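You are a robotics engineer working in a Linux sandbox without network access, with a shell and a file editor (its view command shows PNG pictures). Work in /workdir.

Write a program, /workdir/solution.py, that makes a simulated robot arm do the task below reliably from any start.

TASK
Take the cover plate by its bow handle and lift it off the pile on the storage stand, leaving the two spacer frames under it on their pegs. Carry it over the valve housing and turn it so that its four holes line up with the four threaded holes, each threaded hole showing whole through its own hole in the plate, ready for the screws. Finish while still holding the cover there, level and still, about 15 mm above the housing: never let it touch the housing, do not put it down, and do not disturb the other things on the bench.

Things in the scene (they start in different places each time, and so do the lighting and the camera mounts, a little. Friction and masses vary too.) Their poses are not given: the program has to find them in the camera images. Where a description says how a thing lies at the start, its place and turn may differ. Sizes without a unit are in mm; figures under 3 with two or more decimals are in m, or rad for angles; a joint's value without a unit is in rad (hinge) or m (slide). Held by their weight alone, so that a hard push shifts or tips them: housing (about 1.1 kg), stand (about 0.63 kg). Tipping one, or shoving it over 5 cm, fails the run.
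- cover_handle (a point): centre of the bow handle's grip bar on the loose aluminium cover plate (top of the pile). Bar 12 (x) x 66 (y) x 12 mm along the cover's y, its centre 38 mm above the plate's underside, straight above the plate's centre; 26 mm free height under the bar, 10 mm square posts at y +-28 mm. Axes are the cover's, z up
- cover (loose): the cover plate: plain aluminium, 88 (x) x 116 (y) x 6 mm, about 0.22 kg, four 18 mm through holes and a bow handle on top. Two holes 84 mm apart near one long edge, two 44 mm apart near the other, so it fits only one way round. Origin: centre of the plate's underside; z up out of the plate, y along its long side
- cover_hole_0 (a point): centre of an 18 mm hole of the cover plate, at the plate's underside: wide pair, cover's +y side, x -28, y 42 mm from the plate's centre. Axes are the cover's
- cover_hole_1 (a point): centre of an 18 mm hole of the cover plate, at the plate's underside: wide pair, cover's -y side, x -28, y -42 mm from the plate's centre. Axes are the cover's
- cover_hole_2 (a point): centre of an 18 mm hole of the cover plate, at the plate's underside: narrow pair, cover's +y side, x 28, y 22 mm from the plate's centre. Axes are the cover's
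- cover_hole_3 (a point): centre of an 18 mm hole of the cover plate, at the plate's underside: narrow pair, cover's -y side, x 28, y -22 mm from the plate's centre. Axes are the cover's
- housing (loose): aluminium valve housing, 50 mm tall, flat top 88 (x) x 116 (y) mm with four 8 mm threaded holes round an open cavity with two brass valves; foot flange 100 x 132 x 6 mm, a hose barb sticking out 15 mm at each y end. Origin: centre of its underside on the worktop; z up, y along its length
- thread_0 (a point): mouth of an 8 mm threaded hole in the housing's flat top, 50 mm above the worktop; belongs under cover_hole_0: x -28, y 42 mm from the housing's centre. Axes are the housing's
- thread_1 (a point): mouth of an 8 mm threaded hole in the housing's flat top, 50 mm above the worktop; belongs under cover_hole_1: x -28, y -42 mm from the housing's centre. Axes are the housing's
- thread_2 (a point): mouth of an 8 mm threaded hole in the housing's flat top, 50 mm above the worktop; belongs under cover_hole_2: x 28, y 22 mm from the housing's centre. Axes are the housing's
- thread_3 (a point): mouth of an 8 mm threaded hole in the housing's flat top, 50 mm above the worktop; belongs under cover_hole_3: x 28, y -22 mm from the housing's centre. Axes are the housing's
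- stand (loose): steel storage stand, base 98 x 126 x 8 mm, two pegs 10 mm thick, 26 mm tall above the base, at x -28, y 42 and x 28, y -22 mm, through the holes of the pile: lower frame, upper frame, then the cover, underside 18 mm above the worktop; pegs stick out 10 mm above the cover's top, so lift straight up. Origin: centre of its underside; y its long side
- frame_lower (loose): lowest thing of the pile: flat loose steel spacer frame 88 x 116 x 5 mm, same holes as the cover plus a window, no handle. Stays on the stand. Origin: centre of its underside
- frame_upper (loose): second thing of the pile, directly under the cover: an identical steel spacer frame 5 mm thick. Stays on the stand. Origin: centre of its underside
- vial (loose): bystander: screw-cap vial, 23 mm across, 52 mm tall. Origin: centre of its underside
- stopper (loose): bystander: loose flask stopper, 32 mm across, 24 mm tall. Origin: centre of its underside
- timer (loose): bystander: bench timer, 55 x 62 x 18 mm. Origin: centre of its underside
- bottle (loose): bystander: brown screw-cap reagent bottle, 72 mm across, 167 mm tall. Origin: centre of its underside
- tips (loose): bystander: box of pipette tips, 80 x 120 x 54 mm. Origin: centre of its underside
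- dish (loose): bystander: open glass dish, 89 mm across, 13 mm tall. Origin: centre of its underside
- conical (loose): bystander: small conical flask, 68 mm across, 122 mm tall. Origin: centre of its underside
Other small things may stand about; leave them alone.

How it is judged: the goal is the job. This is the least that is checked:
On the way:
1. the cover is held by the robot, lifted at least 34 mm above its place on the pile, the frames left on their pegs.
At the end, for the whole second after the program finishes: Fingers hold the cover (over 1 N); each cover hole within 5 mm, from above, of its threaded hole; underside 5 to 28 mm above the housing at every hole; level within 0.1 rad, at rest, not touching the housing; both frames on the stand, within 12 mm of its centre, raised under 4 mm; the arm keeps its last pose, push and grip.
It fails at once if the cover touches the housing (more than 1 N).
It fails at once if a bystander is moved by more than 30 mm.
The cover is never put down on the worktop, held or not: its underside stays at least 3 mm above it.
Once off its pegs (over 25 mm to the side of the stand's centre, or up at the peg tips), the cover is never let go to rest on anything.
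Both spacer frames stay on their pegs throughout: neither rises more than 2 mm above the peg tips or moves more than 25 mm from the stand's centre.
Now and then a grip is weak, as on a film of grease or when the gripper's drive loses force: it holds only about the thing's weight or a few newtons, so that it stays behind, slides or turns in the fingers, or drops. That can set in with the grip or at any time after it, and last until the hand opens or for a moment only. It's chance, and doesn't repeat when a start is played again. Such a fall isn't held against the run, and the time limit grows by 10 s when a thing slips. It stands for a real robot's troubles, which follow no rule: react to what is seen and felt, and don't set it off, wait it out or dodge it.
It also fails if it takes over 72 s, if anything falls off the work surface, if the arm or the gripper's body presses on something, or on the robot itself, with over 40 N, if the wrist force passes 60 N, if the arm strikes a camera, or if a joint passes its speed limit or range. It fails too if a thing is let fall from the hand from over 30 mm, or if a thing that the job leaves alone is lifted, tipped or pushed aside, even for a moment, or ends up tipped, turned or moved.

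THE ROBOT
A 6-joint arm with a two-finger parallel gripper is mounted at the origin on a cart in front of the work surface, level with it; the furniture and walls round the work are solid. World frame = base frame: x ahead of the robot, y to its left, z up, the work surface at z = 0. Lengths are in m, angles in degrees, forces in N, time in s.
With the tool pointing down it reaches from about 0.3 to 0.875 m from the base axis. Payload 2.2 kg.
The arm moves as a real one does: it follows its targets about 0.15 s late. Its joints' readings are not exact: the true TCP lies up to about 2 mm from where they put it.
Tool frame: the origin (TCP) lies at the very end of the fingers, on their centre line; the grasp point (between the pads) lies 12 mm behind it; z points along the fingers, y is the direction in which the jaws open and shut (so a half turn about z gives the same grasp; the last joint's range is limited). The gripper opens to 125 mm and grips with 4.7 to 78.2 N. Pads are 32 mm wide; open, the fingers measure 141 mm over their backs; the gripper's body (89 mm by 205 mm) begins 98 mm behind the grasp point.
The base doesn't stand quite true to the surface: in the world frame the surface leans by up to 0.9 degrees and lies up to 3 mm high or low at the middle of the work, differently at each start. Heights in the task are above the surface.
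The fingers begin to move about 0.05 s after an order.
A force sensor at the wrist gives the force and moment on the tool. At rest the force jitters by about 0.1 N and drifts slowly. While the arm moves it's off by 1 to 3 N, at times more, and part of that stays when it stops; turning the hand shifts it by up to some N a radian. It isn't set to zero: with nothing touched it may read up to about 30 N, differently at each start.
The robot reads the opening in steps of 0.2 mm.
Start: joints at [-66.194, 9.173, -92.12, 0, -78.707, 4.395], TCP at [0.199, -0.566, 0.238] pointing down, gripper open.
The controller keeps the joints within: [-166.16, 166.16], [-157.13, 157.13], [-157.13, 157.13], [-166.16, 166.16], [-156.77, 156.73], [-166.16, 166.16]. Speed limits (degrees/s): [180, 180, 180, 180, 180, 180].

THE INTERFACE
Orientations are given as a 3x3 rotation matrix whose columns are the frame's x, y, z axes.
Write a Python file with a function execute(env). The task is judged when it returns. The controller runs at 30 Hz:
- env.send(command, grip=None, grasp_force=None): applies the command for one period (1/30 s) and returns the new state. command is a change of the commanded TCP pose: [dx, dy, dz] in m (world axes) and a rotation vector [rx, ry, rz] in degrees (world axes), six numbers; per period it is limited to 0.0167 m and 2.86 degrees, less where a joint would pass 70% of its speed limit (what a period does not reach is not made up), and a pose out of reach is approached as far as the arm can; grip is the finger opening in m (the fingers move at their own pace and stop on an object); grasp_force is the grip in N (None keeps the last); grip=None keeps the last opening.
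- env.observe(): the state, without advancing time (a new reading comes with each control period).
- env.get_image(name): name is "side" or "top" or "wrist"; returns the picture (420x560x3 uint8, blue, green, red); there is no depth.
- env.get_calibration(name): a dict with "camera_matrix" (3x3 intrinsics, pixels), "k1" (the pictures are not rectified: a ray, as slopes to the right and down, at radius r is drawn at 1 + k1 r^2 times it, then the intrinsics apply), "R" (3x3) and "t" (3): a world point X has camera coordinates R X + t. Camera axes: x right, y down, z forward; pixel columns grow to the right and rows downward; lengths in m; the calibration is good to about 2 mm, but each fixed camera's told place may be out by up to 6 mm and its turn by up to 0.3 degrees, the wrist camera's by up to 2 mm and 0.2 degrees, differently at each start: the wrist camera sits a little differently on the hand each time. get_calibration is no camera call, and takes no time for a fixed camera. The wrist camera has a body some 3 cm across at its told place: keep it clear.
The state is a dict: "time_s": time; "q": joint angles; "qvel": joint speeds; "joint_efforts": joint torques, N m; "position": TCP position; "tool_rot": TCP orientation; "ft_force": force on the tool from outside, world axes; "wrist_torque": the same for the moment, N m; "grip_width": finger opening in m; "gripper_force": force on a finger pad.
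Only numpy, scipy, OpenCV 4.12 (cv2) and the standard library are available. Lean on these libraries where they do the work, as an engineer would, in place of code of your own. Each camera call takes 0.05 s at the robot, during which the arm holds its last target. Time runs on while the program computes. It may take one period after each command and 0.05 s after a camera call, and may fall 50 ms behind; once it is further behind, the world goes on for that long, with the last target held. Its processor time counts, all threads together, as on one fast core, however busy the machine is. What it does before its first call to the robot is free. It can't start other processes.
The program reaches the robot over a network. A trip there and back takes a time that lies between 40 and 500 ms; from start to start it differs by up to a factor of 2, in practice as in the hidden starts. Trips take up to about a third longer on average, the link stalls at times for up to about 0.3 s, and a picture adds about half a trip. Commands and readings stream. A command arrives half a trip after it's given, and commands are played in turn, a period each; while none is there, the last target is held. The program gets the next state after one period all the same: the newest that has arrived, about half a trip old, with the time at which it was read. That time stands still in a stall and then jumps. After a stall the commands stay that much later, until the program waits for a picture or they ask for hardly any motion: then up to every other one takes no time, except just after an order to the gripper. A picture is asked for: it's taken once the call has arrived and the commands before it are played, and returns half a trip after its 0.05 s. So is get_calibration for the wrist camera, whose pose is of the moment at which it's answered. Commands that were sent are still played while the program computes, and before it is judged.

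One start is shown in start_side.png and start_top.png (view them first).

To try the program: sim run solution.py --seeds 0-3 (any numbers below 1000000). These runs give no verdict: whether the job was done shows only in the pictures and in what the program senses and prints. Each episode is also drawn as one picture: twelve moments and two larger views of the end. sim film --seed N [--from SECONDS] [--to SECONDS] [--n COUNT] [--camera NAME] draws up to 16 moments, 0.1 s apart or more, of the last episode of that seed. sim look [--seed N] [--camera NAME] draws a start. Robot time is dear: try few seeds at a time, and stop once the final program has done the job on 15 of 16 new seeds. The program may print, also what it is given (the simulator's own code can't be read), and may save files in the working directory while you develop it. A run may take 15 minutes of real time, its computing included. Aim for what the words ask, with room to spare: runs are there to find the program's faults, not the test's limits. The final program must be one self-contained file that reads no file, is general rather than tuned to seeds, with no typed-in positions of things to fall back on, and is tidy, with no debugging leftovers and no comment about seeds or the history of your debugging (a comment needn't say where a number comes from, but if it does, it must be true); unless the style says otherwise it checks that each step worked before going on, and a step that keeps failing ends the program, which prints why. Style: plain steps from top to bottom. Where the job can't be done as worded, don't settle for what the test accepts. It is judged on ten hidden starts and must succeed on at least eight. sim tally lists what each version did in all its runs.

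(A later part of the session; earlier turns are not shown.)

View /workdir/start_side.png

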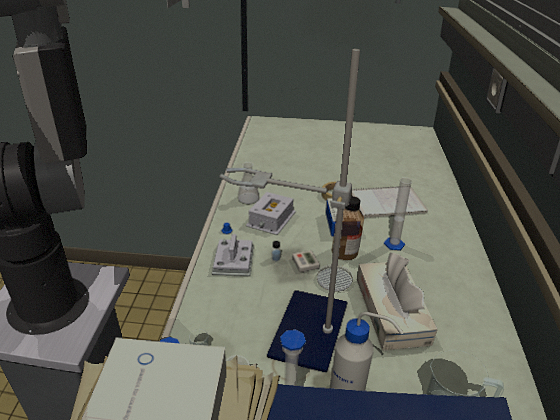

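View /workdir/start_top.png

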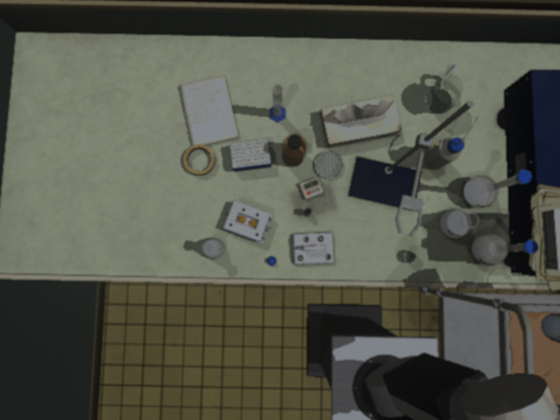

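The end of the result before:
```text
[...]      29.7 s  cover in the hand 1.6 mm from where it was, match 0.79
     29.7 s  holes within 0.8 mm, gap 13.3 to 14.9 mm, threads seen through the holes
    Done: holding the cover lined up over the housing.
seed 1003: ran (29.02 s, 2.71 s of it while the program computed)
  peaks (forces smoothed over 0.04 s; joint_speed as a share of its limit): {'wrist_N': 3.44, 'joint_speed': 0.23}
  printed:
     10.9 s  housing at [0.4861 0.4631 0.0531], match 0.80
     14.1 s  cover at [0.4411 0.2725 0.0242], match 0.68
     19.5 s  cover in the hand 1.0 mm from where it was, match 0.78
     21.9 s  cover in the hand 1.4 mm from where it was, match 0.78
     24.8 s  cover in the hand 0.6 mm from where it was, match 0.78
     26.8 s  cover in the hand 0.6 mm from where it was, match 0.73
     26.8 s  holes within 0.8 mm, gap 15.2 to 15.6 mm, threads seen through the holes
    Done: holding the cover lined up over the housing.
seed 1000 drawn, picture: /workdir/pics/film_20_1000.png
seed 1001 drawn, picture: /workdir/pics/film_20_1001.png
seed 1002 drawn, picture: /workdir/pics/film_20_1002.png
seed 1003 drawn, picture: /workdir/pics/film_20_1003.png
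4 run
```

```bash
cd /workdir; sim run solution.py --seeds 1004-1009
```

View /workdir/pics/film_20_1002.png

```text
seed 1004: ran (31.86 s, 2.49 s of it while the program computed)
  peaks (forces smoothed over 0.04 s; joint_speed as a share of its limit): {'wrist_N': 3.14, 'joint_speed': 0.24}
  printed:
     10.8 s  housing at [0.3853 0.3967 0.0528], match 0.69
     14.8 s  cover at [0.4607 0.1424 0.0245], match 0.76
     20.8 s  cover in the hand 2.0 mm from where it was, match 0.77
     23.5 s  cover in the hand 0.3 mm from where it was, match 0.77
     27.3 s  cover in the hand 0.5 mm from where it was, match 0.77
     29.7 s  cover in the hand 0.3 mm from where it was, match 0.70
     29.7 s  holes within 0.5 mm, gap 14.7 to 14.9 mm, threads seen through the holes
    Done: holding the cover lined up over the housing.
seed 1005: ran (35.18 s, 2.54 s of it while the program computed)
  peaks (forces smoothed over 0.04 s; joint_speed as a share of its limit): {'wrist_N': 3.49, 'joint_speed': 0.22}
  printed:
     11.6 s  housing at [0.5032 0.4276 0.0517], match 0.77
     15.7 s  cover at [0.468  0.1752 0.0236], match 0.71
     22.1 s  cover in the hand 1.1 mm from where it was, match 0.72
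     24.9 s  cover in the hand 0.5 mm from where it was, match 0.68
     28.4 s  cover in the hand 0.5 mm from where it was, match 0.75
     30.8 s  cover in the hand 1.1 mm from where it was, match 0.71
     30.8 s  holes within 1.4 mm, gap 14.9 to 15.7 mm, threads seen through the holes
     32.9 s  cover in the hand 0.8 mm from where it was, match 0.72
     32.9 s  holes within 0.6 mm, gap 14.7 to 14.8 mm, threads seen through the holes
    Done: holding the cover lined up over the housing.
seed 1006: ran (43.28 s, 2.97 s of it while the program computed)
  peaks (forces smoothed over 0.04 s; joint_speed as a share of its limit): {'wrist_N': 4.44, 'joint_speed': 0.24}
  printed:
     10.5 s  housing at [0.4834 0.187  0.0478], match 0.80
     14.4 s  cover at [0.4297 0.426  0.0252], match 0.74
     20.3 s  cover in the hand 5.4 mm from where it was, match 0.76
     20.9 s  the cover stayed behind
     26.5 s  cover at [0.43   0.4255 0.0243], match 0.75
     32.9 s  cover in the hand 0.8 mm from where it was, match 0.74
     35.4 s  cover in the hand 0.4 mm from where it was, match 0.69
     38.8 s  cover in the hand 1.3 mm from where it was, match 0.79
     41.0 s  cover in the hand 1.5 mm from where it was, match 0.71
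     41.0 s  holes within 1.1 mm, gap 15.4 to 16.1 mm, threads seen through the holes
    Done: holding the cover lined up over the housing.
seed 1007: ran (30.77 s, 2.52 s of it while the program computed)
  peaks (forces smoothed over 0.04 s; joint_speed as a share of its limit): {'wrist_N': 3.89, 'joint_speed': 0.24}
  printed:
     10.7 s  housing at [0.4464 0.1785 0.0503], match 0.73
     14.5 s  cover at [0.5022 0.409  0.0228], match 0.74
     20.3 s  cover in the hand 0.7 mm from where it was, match 0.74
     22.8 s  cover in the hand 0.6 mm from where it was, match 0.74
     26.1 s  cover in the hand 1.0 mm from where it was, match 0.79
     28.4 s  cover in the hand 0.3 mm from where it was, match 0.78
     28.4 s  holes within 0.7 mm, gap 15.5 to 15.6 mm, threads seen through the holes
    Done: holding the cover lined up over the housing.
seed 1008: ran (29.91 s, 1.71 s of it while the program computed)
  peaks (forces smoothed over 0.04 s; joint_speed as a share of its limit): {'wrist_N': 4.16, 'joint_speed': 0.37}
  printed:
     11.1 s  housing at [0.4121 0.1973 0.0525], match 0.69
     14.8 s  cover at [0.5306 0.3818 0.0287], match 0.73
     20.3 s  cover in the hand 0.6 mm from where it was, match 0.67
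     22.6 s  cover in the hand 0.5 mm from where it was, match 0.73
     25.7 s  cover in the hand 0.8 mm from where it was, match 0.76
     27.9 s  cover in the hand 0.4 mm from where it was, match 0.77
     27.9 s  holes within 0.8 mm, gap 14.5 to 14.9 mm, threads seen through the holes
    Done: holding the cover lined up over the housing.
seed 1009: ran (33.09 s, 2.02 s of it while the program computed)
  peaks (forces smoothed over 0.04 s; joint_speed as a share of its limit): {'wrist_N': 3.24, 'joint_speed': 0.23}
  printed:
     11.3 s  housing at [0.5362 0.4221 0.0521], match 0.78
     15.6 s  cover at [0.4651 0.141  0.0221], match 0.80
     21.9 s  cover in the hand 0.5 mm from where it was, match 0.81
     24.7 s  cover in the hand 0.4 mm from where it was, match 0.82
     28.3 s  cover in the hand 0.4 mm from where it was, match 0.82
     30.8 s  cover in the hand 0.5 mm from where it was, match 0.82
     30.8 s  holes within 0.8 mm, gap 15.0 to 15.3 mm, threads seen through the holes
    Done: holding the cover lined up over the housing.
seed 1004 drawn, picture: /workdir/pics/film_26_1004.png
seed 1005 drawn, picture: /workdir/pics/film_26_1005.png
seed 1006 drawn, picture: /workdir/pics/film_26_1006.png
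seed 1007 drawn, picture: /workdir/pics/film_26_1007.png
seed 1008 drawn, picture: /workdir/pics/film_26_1008.png
seed 1009 drawn, picture: /workdir/pics/film_26_1009.png
6 run
```

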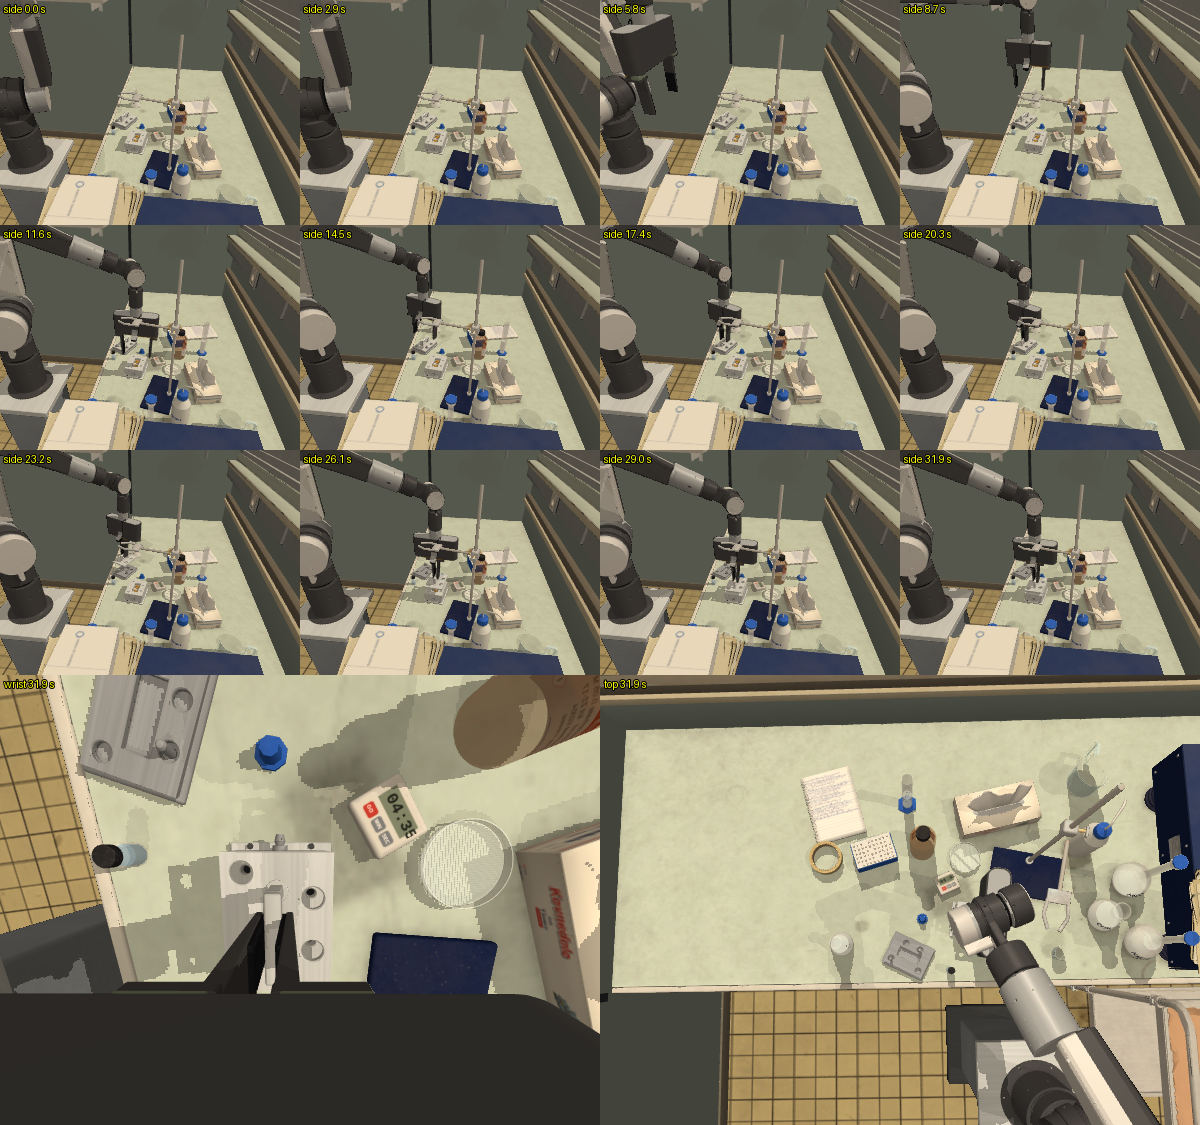

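```bash
cd /workdir; sim run solution.py --seeds 1010-1015; python3 -c "
import cv2,glob,numpy as np
F=[glob.glob(f'pics/film_*_{s}.png')[-1] for s in range(1000,1016)]
I=[cv2.imread(f) for f in F]
w=[cv2.resize(i[800:1000,190:390],None,fx=2.2,fy=2.2,interpolation=cv2.INTER_CUBIC) for i in I]
cv2.imwrite('m1.png',np.vstack([np.hstack(w[k:k+4]) for k in range(0,16,4)]))
w=[np.hstack([cv2.resize(i[70:200,80:230],None,fx=1.6,fy=1.6),cv2.resize(i[520:650,980:1130],None,fx=1.6,fy=1.6)]) for i in I]
cv2.imwrite('m2.png',np.vstack([np.hstack(w[k:k+4]) for k in range(0,16,4)]))
w=[i[760:1000,760:1100] for i in I]
cv2.imwrite('m3.png',np.vstack([np.hstack(w[k:k+4]) for k in range(0,16,4)]))"
```

View /workdir/m1.png

View /workdir/m2.png

View /workdir/m3.png

```text
seed 1010: ran (29.57 s, 2.17 s of it while the program computed)
  peaks (forces smoothed over 0.04 s; joint_speed as a share of its limit): {'wrist_N': 3.32, 'joint_speed': 0.28}
  printed:
     11.4 s  housing at [0.4619 0.1229 0.0498], match 0.78
     14.8 s  cover at [0.3951 0.3244 0.0234], match 0.68
     20.2 s  cover in the hand 1.8 mm from where it was, match 0.77
     22.6 s  cover in the hand 0.3 mm from where it was, match 0.69
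     25.5 s  cover in the hand 0.5 mm from where it was, match 0.76
     27.6 s  cover in the hand 0.1 mm from where it was, match 0.75
     27.6 s  holes within 0.5 mm, gap 14.7 to 14.9 mm, threads seen through the holes
    Done: holding the cover lined up over the housing.
seed 1011: ran (31.39 s, 2.48 s of it while the program computed)
  peaks (forces smoothed over 0.04 s; joint_speed as a share of its limit): {'wrist_N': 3.83, 'joint_speed': 0.23}
  printed:
     11.2 s  housing at [0.4321 0.1366 0.0495], match 0.82
     15.1 s  cover at [0.5423 0.3548 0.0258], match 0.73
     21.0 s  cover in the hand 1.1 mm from where it was, match 0.67
     23.5 s  cover in the hand 0.2 mm from where it was, match 0.75
     27.0 s  cover in the hand 0.9 mm from where it was, match 0.76
     29.2 s  cover in the hand 0.5 mm from where it was, match 0.76
     29.2 s  holes within 1.0 mm, gap 15.5 to 15.7 mm, threads seen through the holes
    Done: holding the cover lined up over the housing.
seed 1012: ran (29.3 s, 2.65 s of it while the program computed)
  peaks (forces smoothed over 0.04 s; joint_speed as a share of its limit): {'wrist_N': 3.97, 'joint_speed': 0.28}
  printed:
     11.2 s  housing at [0.5011 0.4328 0.0547], match 0.78
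     14.3 s  cover at [0.4104 0.2765 0.0281], match 0.74
     19.7 s  cover in the hand 1.3 mm from where it was, match 0.76
     22.1 s  cover in the hand 0.8 mm from where it was, match 0.72
     25.0 s  cover in the hand 1.0 mm from where it was, match 0.80
     27.2 s  cover in the hand 0.6 mm from where it was, match 0.76
     27.2 s  holes within 0.8 mm, gap 15.6 to 15.8 mm, threads seen through the holes
    Done: holding the cover lined up over the housing.
seed 1013: ran (32.22 s, 1.82 s of it while the program computed)
  peaks (forces smoothed over 0.04 s; joint_speed as a share of its limit): {'wrist_N': 4.1, 'joint_speed': 0.24}
  printed:
     11.0 s  housing at [0.467  0.4639 0.0519], match 0.81
     14.7 s  cover at [0.4262 0.2428 0.0238], match 0.74
     21.3 s  cover in the hand 0.8 mm from where it was, match 0.73
     24.1 s  cover in the hand 0.7 mm from where it was, match 0.72
     27.6 s  cover in the hand 0.3 mm from where it was, match 0.82
     29.9 s  cover in the hand 0.6 mm from where it was, match 0.82
     29.9 s  holes within 0.6 mm, gap 15.3 to 15.5 mm, threads seen through the holes
    Done: holding the cover lined up over the housing.
seed 1014: ran (47.27 s, 3.12 s of it while the program computed)
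  peaks (forces smoothed over 0.04 s; joint_speed as a share of its limit): {'wrist_N': 2.92, 'joint_speed': 0.19}
  printed:
     11.9 s  housing at [0.4399 0.1566 0.0502], match 0.86
     16.0 s  cover at [0.5442 0.4056 0.0241], match 0.83
     22.6 s  cover in the hand 5.7 mm from where it was, match 0.79
     23.3 s  the cover stayed behind
     29.3 s  cover at [0.5452 0.4053 0.0236], match 0.82
     36.2 s  cover in the hand 1.6 mm from where it was, match 0.84
     38.7 s  cover in the hand 0.2 mm from where it was, match 0.84
     42.7 s  cover in the hand 0.9 mm from where it was, match 0.73
     45.0 s  cover in the hand 0.6 mm from where it was, match 0.80
     45.0 s  holes within 1.1 mm, gap 15.4 to 15.6 mm, threads seen through the holes
    Done: holding the cover lined up over the housing.
seed 1015: ran (31.04 s, 2.82 s of it while the program computed)
  peaks (forces smoothed over 0.04 s; joint_speed as a share of its limit): {'wrist_N': 2.3, 'joint_speed': 0.25}
  printed:
     10.8 s  housing at [0.4227 0.1551 0.0495], match 0.85
     14.8 s  cover at [0.4544 0.4364 0.0265], match 0.73
     20.4 s  cover in the hand 2.3 mm from where it was, match 0.77
     22.9 s  cover in the hand 0.3 mm from where it was, match 0.78
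     26.8 s  cover in the hand 1.1 mm from where it was, match 0.77
     28.9 s  cover in the hand 0.3 mm from where it was, match 0.77
     28.9 s  holes within 0.3 mm, gap 15.1 to 15.5 mm, threads seen through the holes
    Done: holding the cover lined up over the housing.
seed 1010 drawn, picture: /workdir/pics/film_32_1010.png
seed 1011 drawn, picture: /workdir/pics/film_32_1011.png
seed 1012 drawn, picture: /workdir/pics/film_32_1012.png
seed 1013 drawn, picture: /workdir/pics/film_32_1013.png
seed 1014 drawn, picture: /workdir/pics/film_32_1014.png
seed 1015 drawn, picture: /workdir/pics/film_32_1015.png
6 run
```

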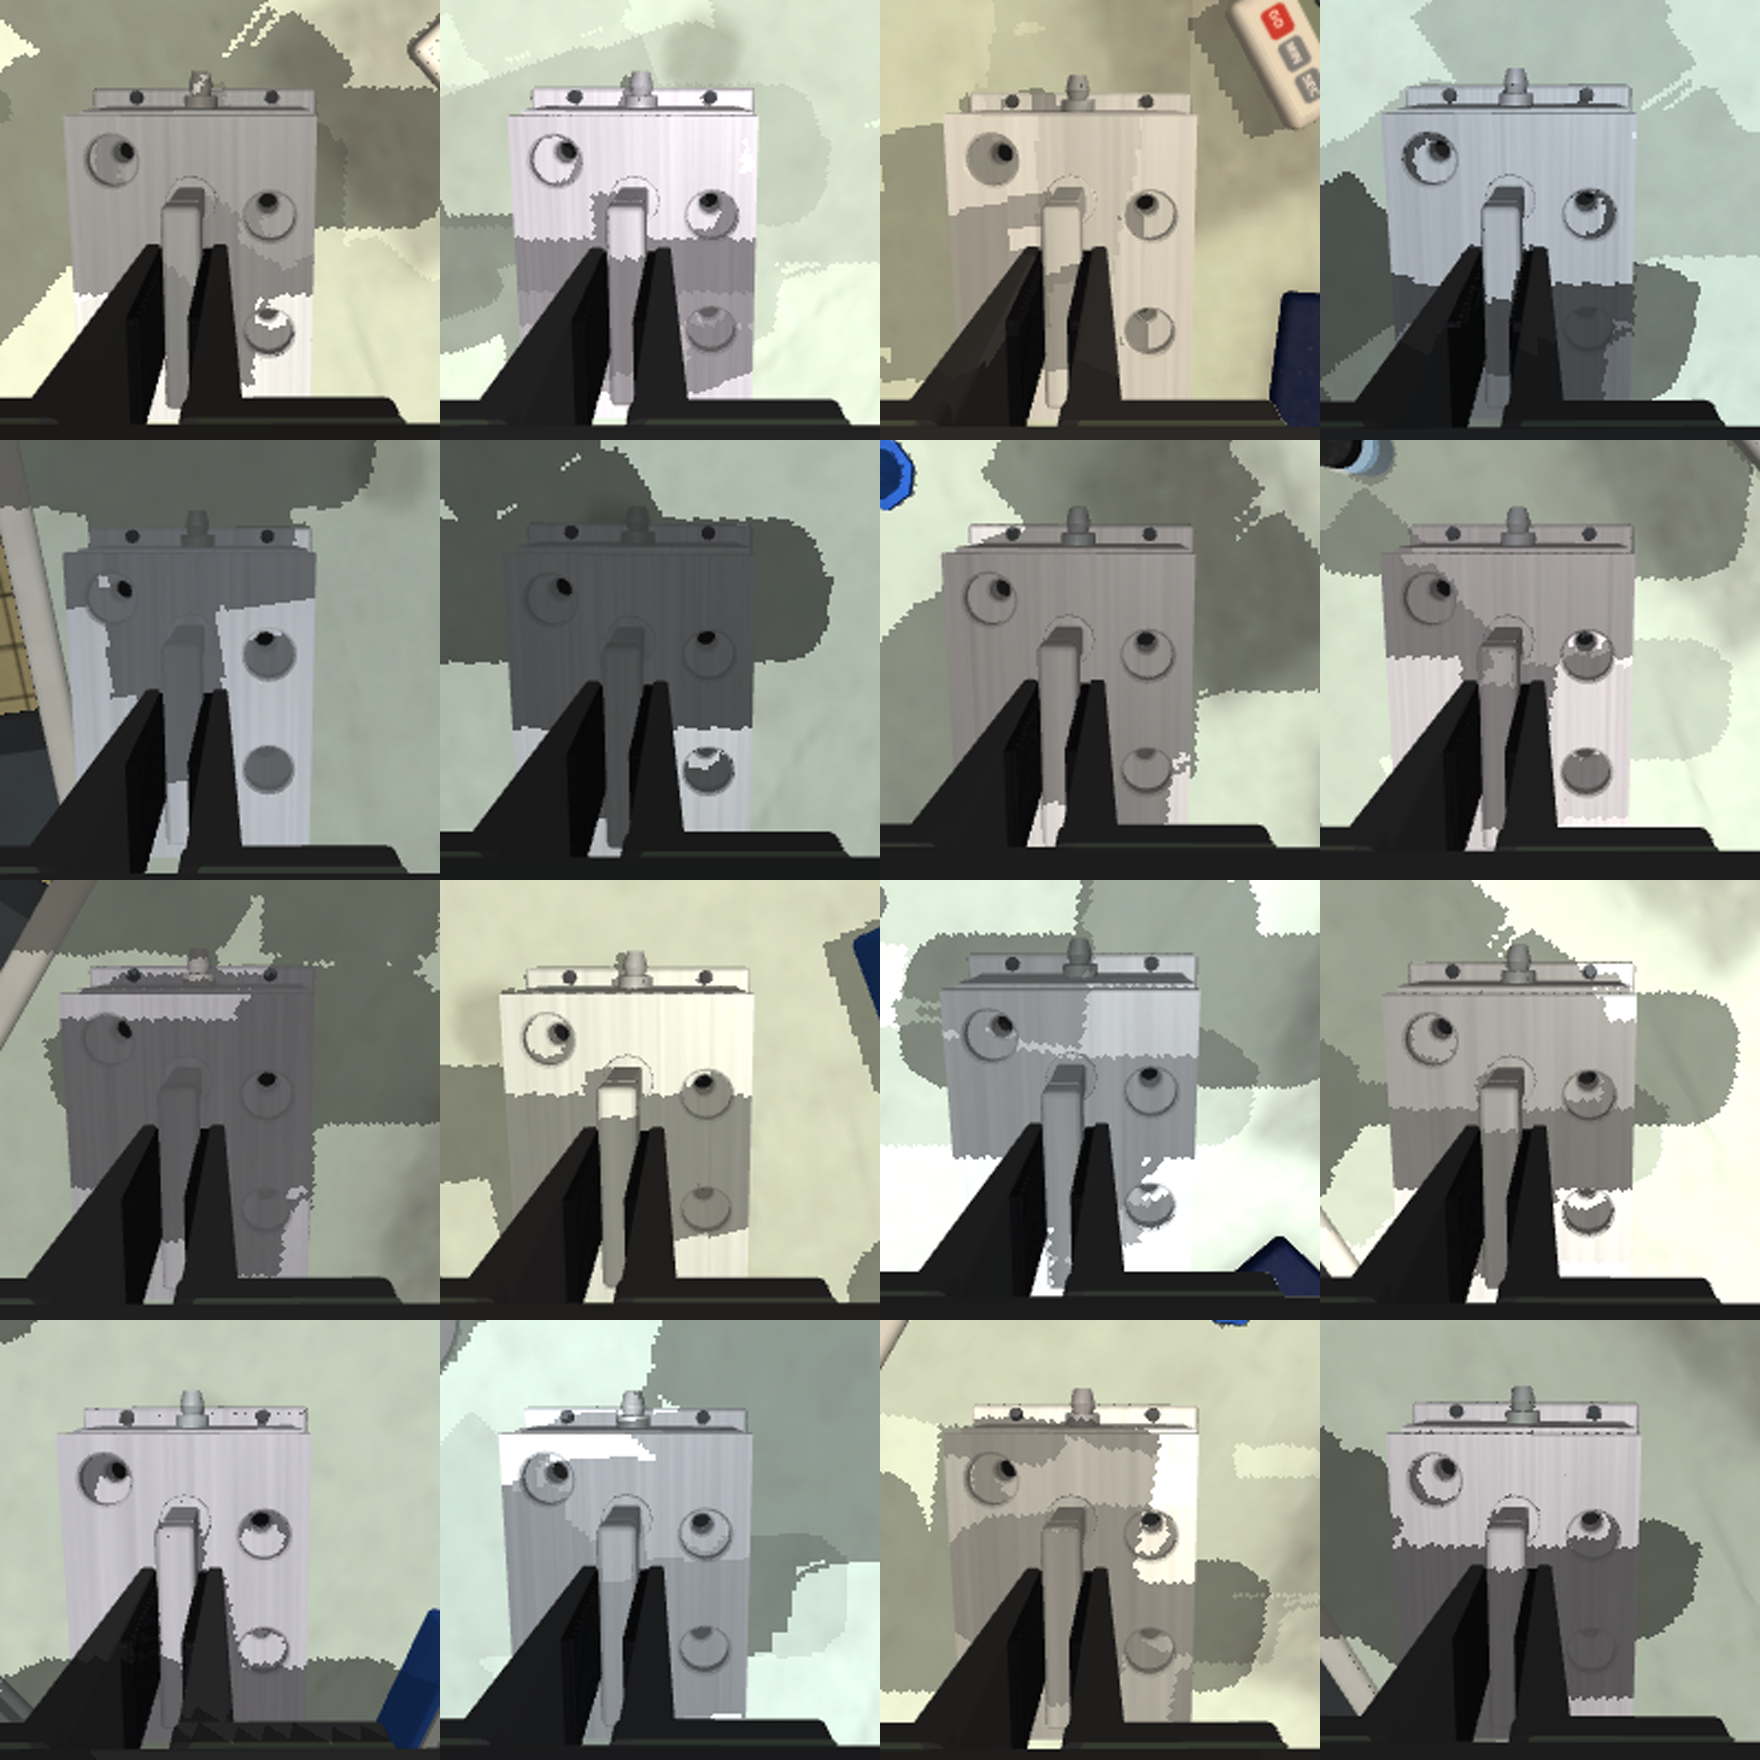

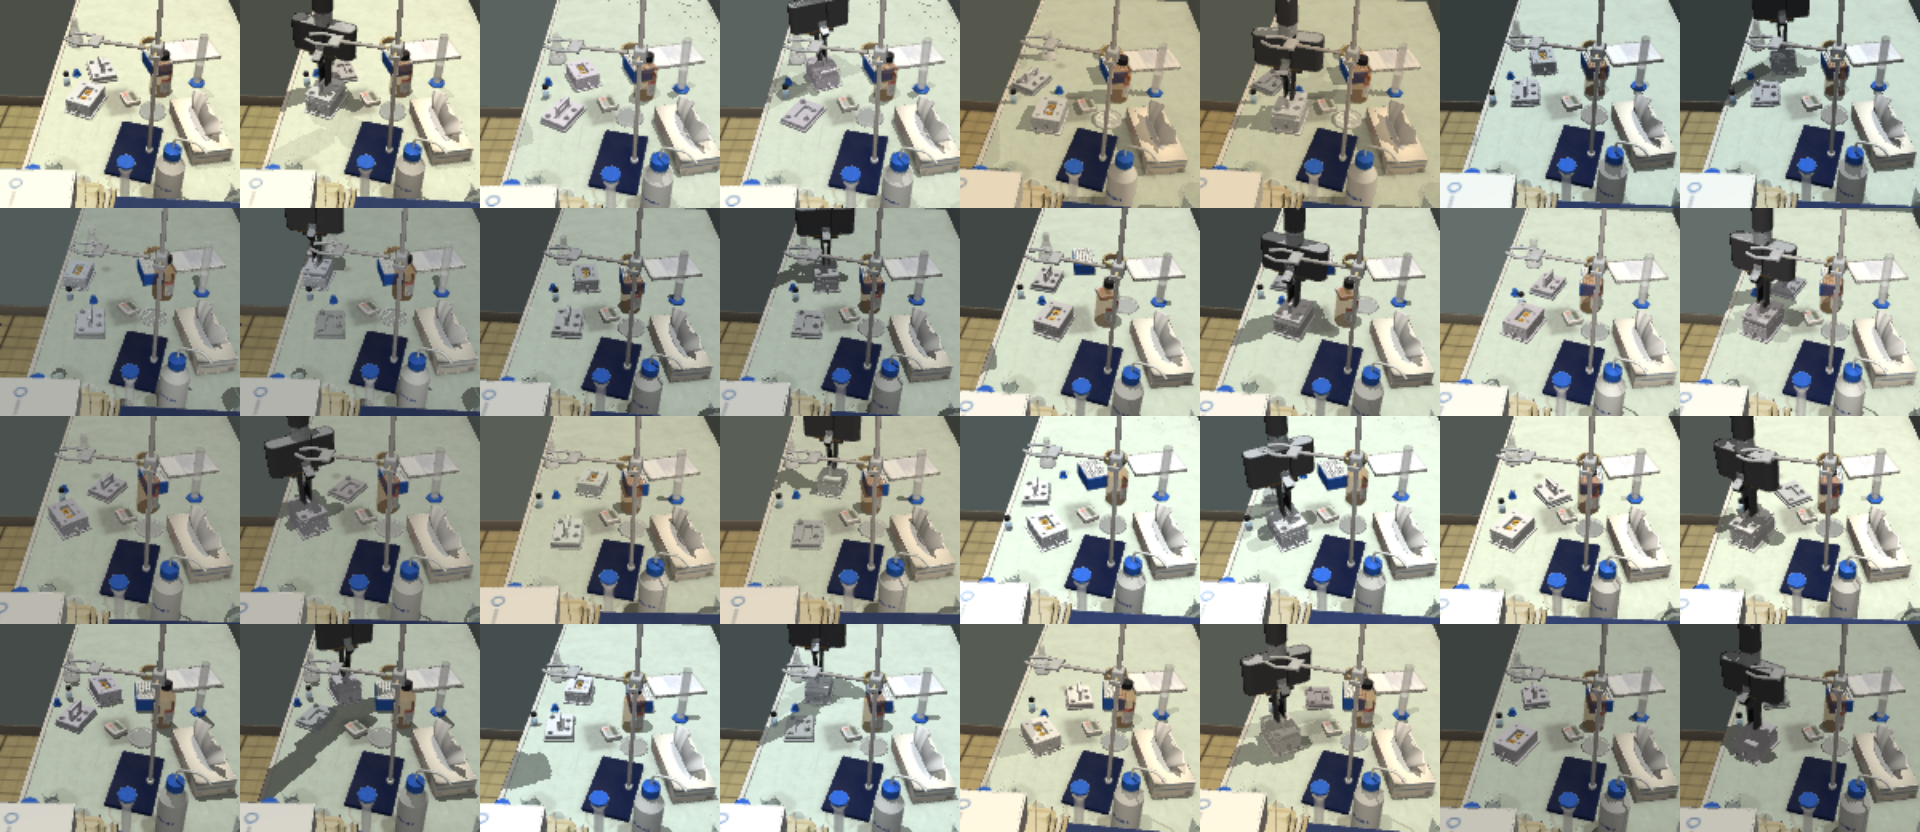

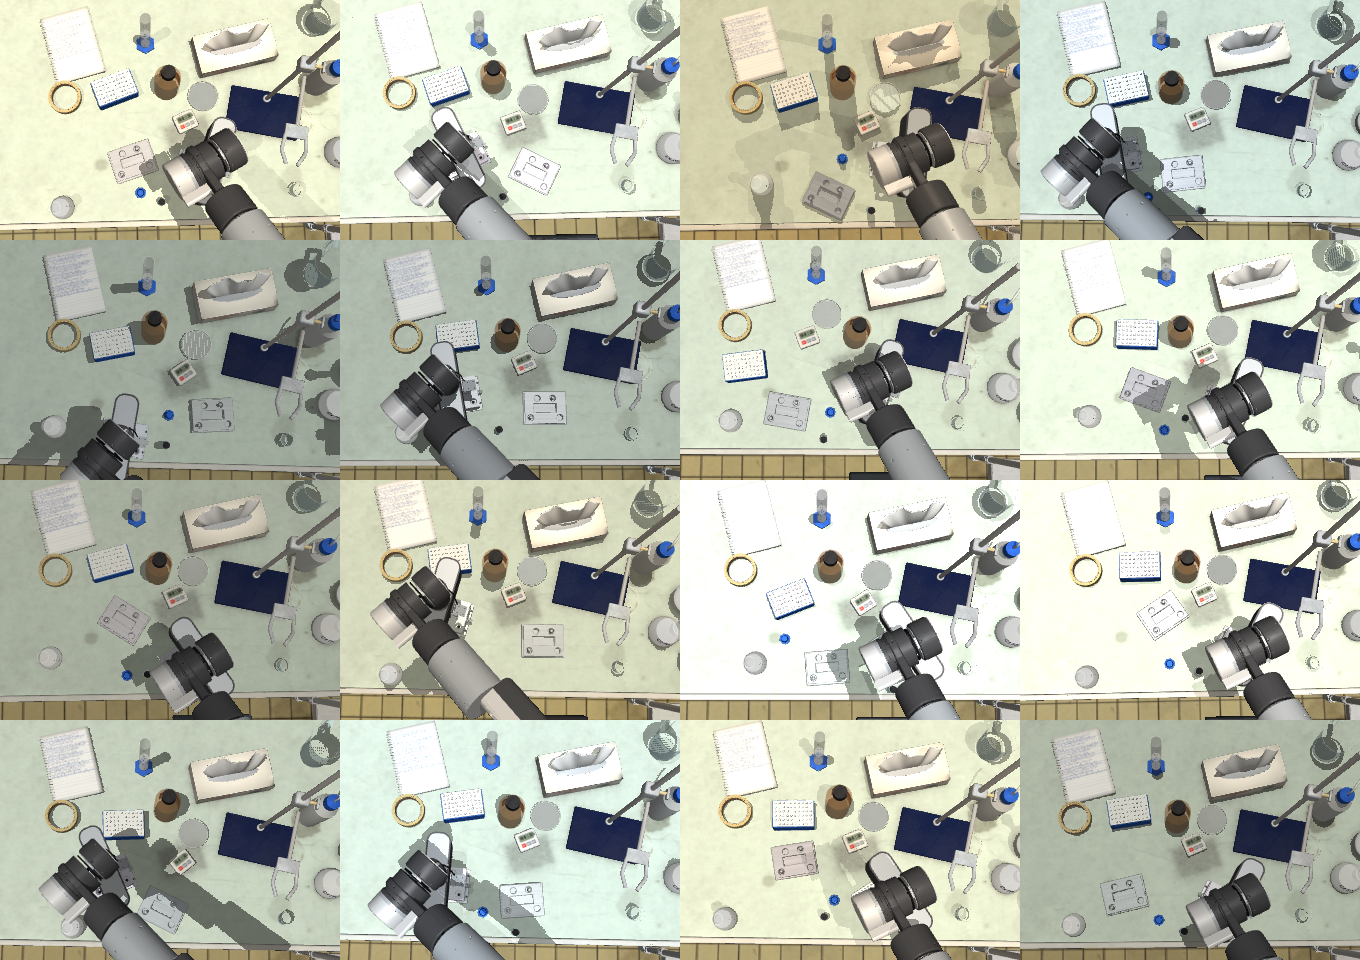

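```bash
cd /workdir; sim tally; rm -rf d dev.py mk.py wrap.txt p0.py p1.py t?.py m?.png __pycache__; ls; grep -nE "open\(|pickle|seed|INJECT" solution.py
```

```text
version 1, p0.py: 1 runs, on seeds 0; peak wrist force 1 N, highest fall 0 mm, largest shift of a thing to be left alone 0 mm
version 2, p1.py: 2 runs, on seeds 6,11; peak wrist force 3 N, highest fall 0 mm, largest shift of a thing to be left alone 0 mm
version 3, dev.py: 1 runs, on seeds 6; peak wrist force 2 N, highest fall 0 mm, largest shift of a thing to be left alone 0 mm
version 4, dev.py: 4 runs, on seeds 10,27,35,40; peak wrist force 4 N, highest fall 0 mm, largest shift of a thing to be left alone 1 mm
version 5, dev.py: 1 runs, on seeds 35; peak wrist force 3 N, highest fall 49 mm, largest shift of a thing to be left alone 1 mm
version 6, dev.py: 1 runs, on seeds 1; peak wrist force 3 N, highest fall 27 mm, largest shift of a thing to be left alone 0 mm
version 7, dev.py: 1 runs, on seeds 1; peak wrist force 3 N, highest fall 19 mm, largest shift of a thing to be left alone 0 mm
version 8, dev.py: 1 runs, on seeds 2; peak wrist force 4 N, highest fall 27 mm, largest shift of a thing to be left alone 0 mm
version 9, dev.py: 1 runs, on seeds 3; peak wrist force 4 N, highest fall 42 mm, largest shift of a thing to be left alone 0 mm
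version 10, dev.py: 1 runs, on seeds 1; peak wrist force 4 N, highest fall 19 mm, largest shift of a thing to be left alone 0 mm
version 11, solution.py: 2 runs, on seeds 20,32; peak wrist force 4 N, highest fall 0 mm, largest shift of a thing to be left alone 0 mm
version 12, solution.py as it stands: 16 runs, on seeds 1000-1015; peak wrist force 4 N, highest fall 0 mm, largest shift of a thing to be left alone 1 mm
pics
solution.py
start_side.png
start_top.png
```

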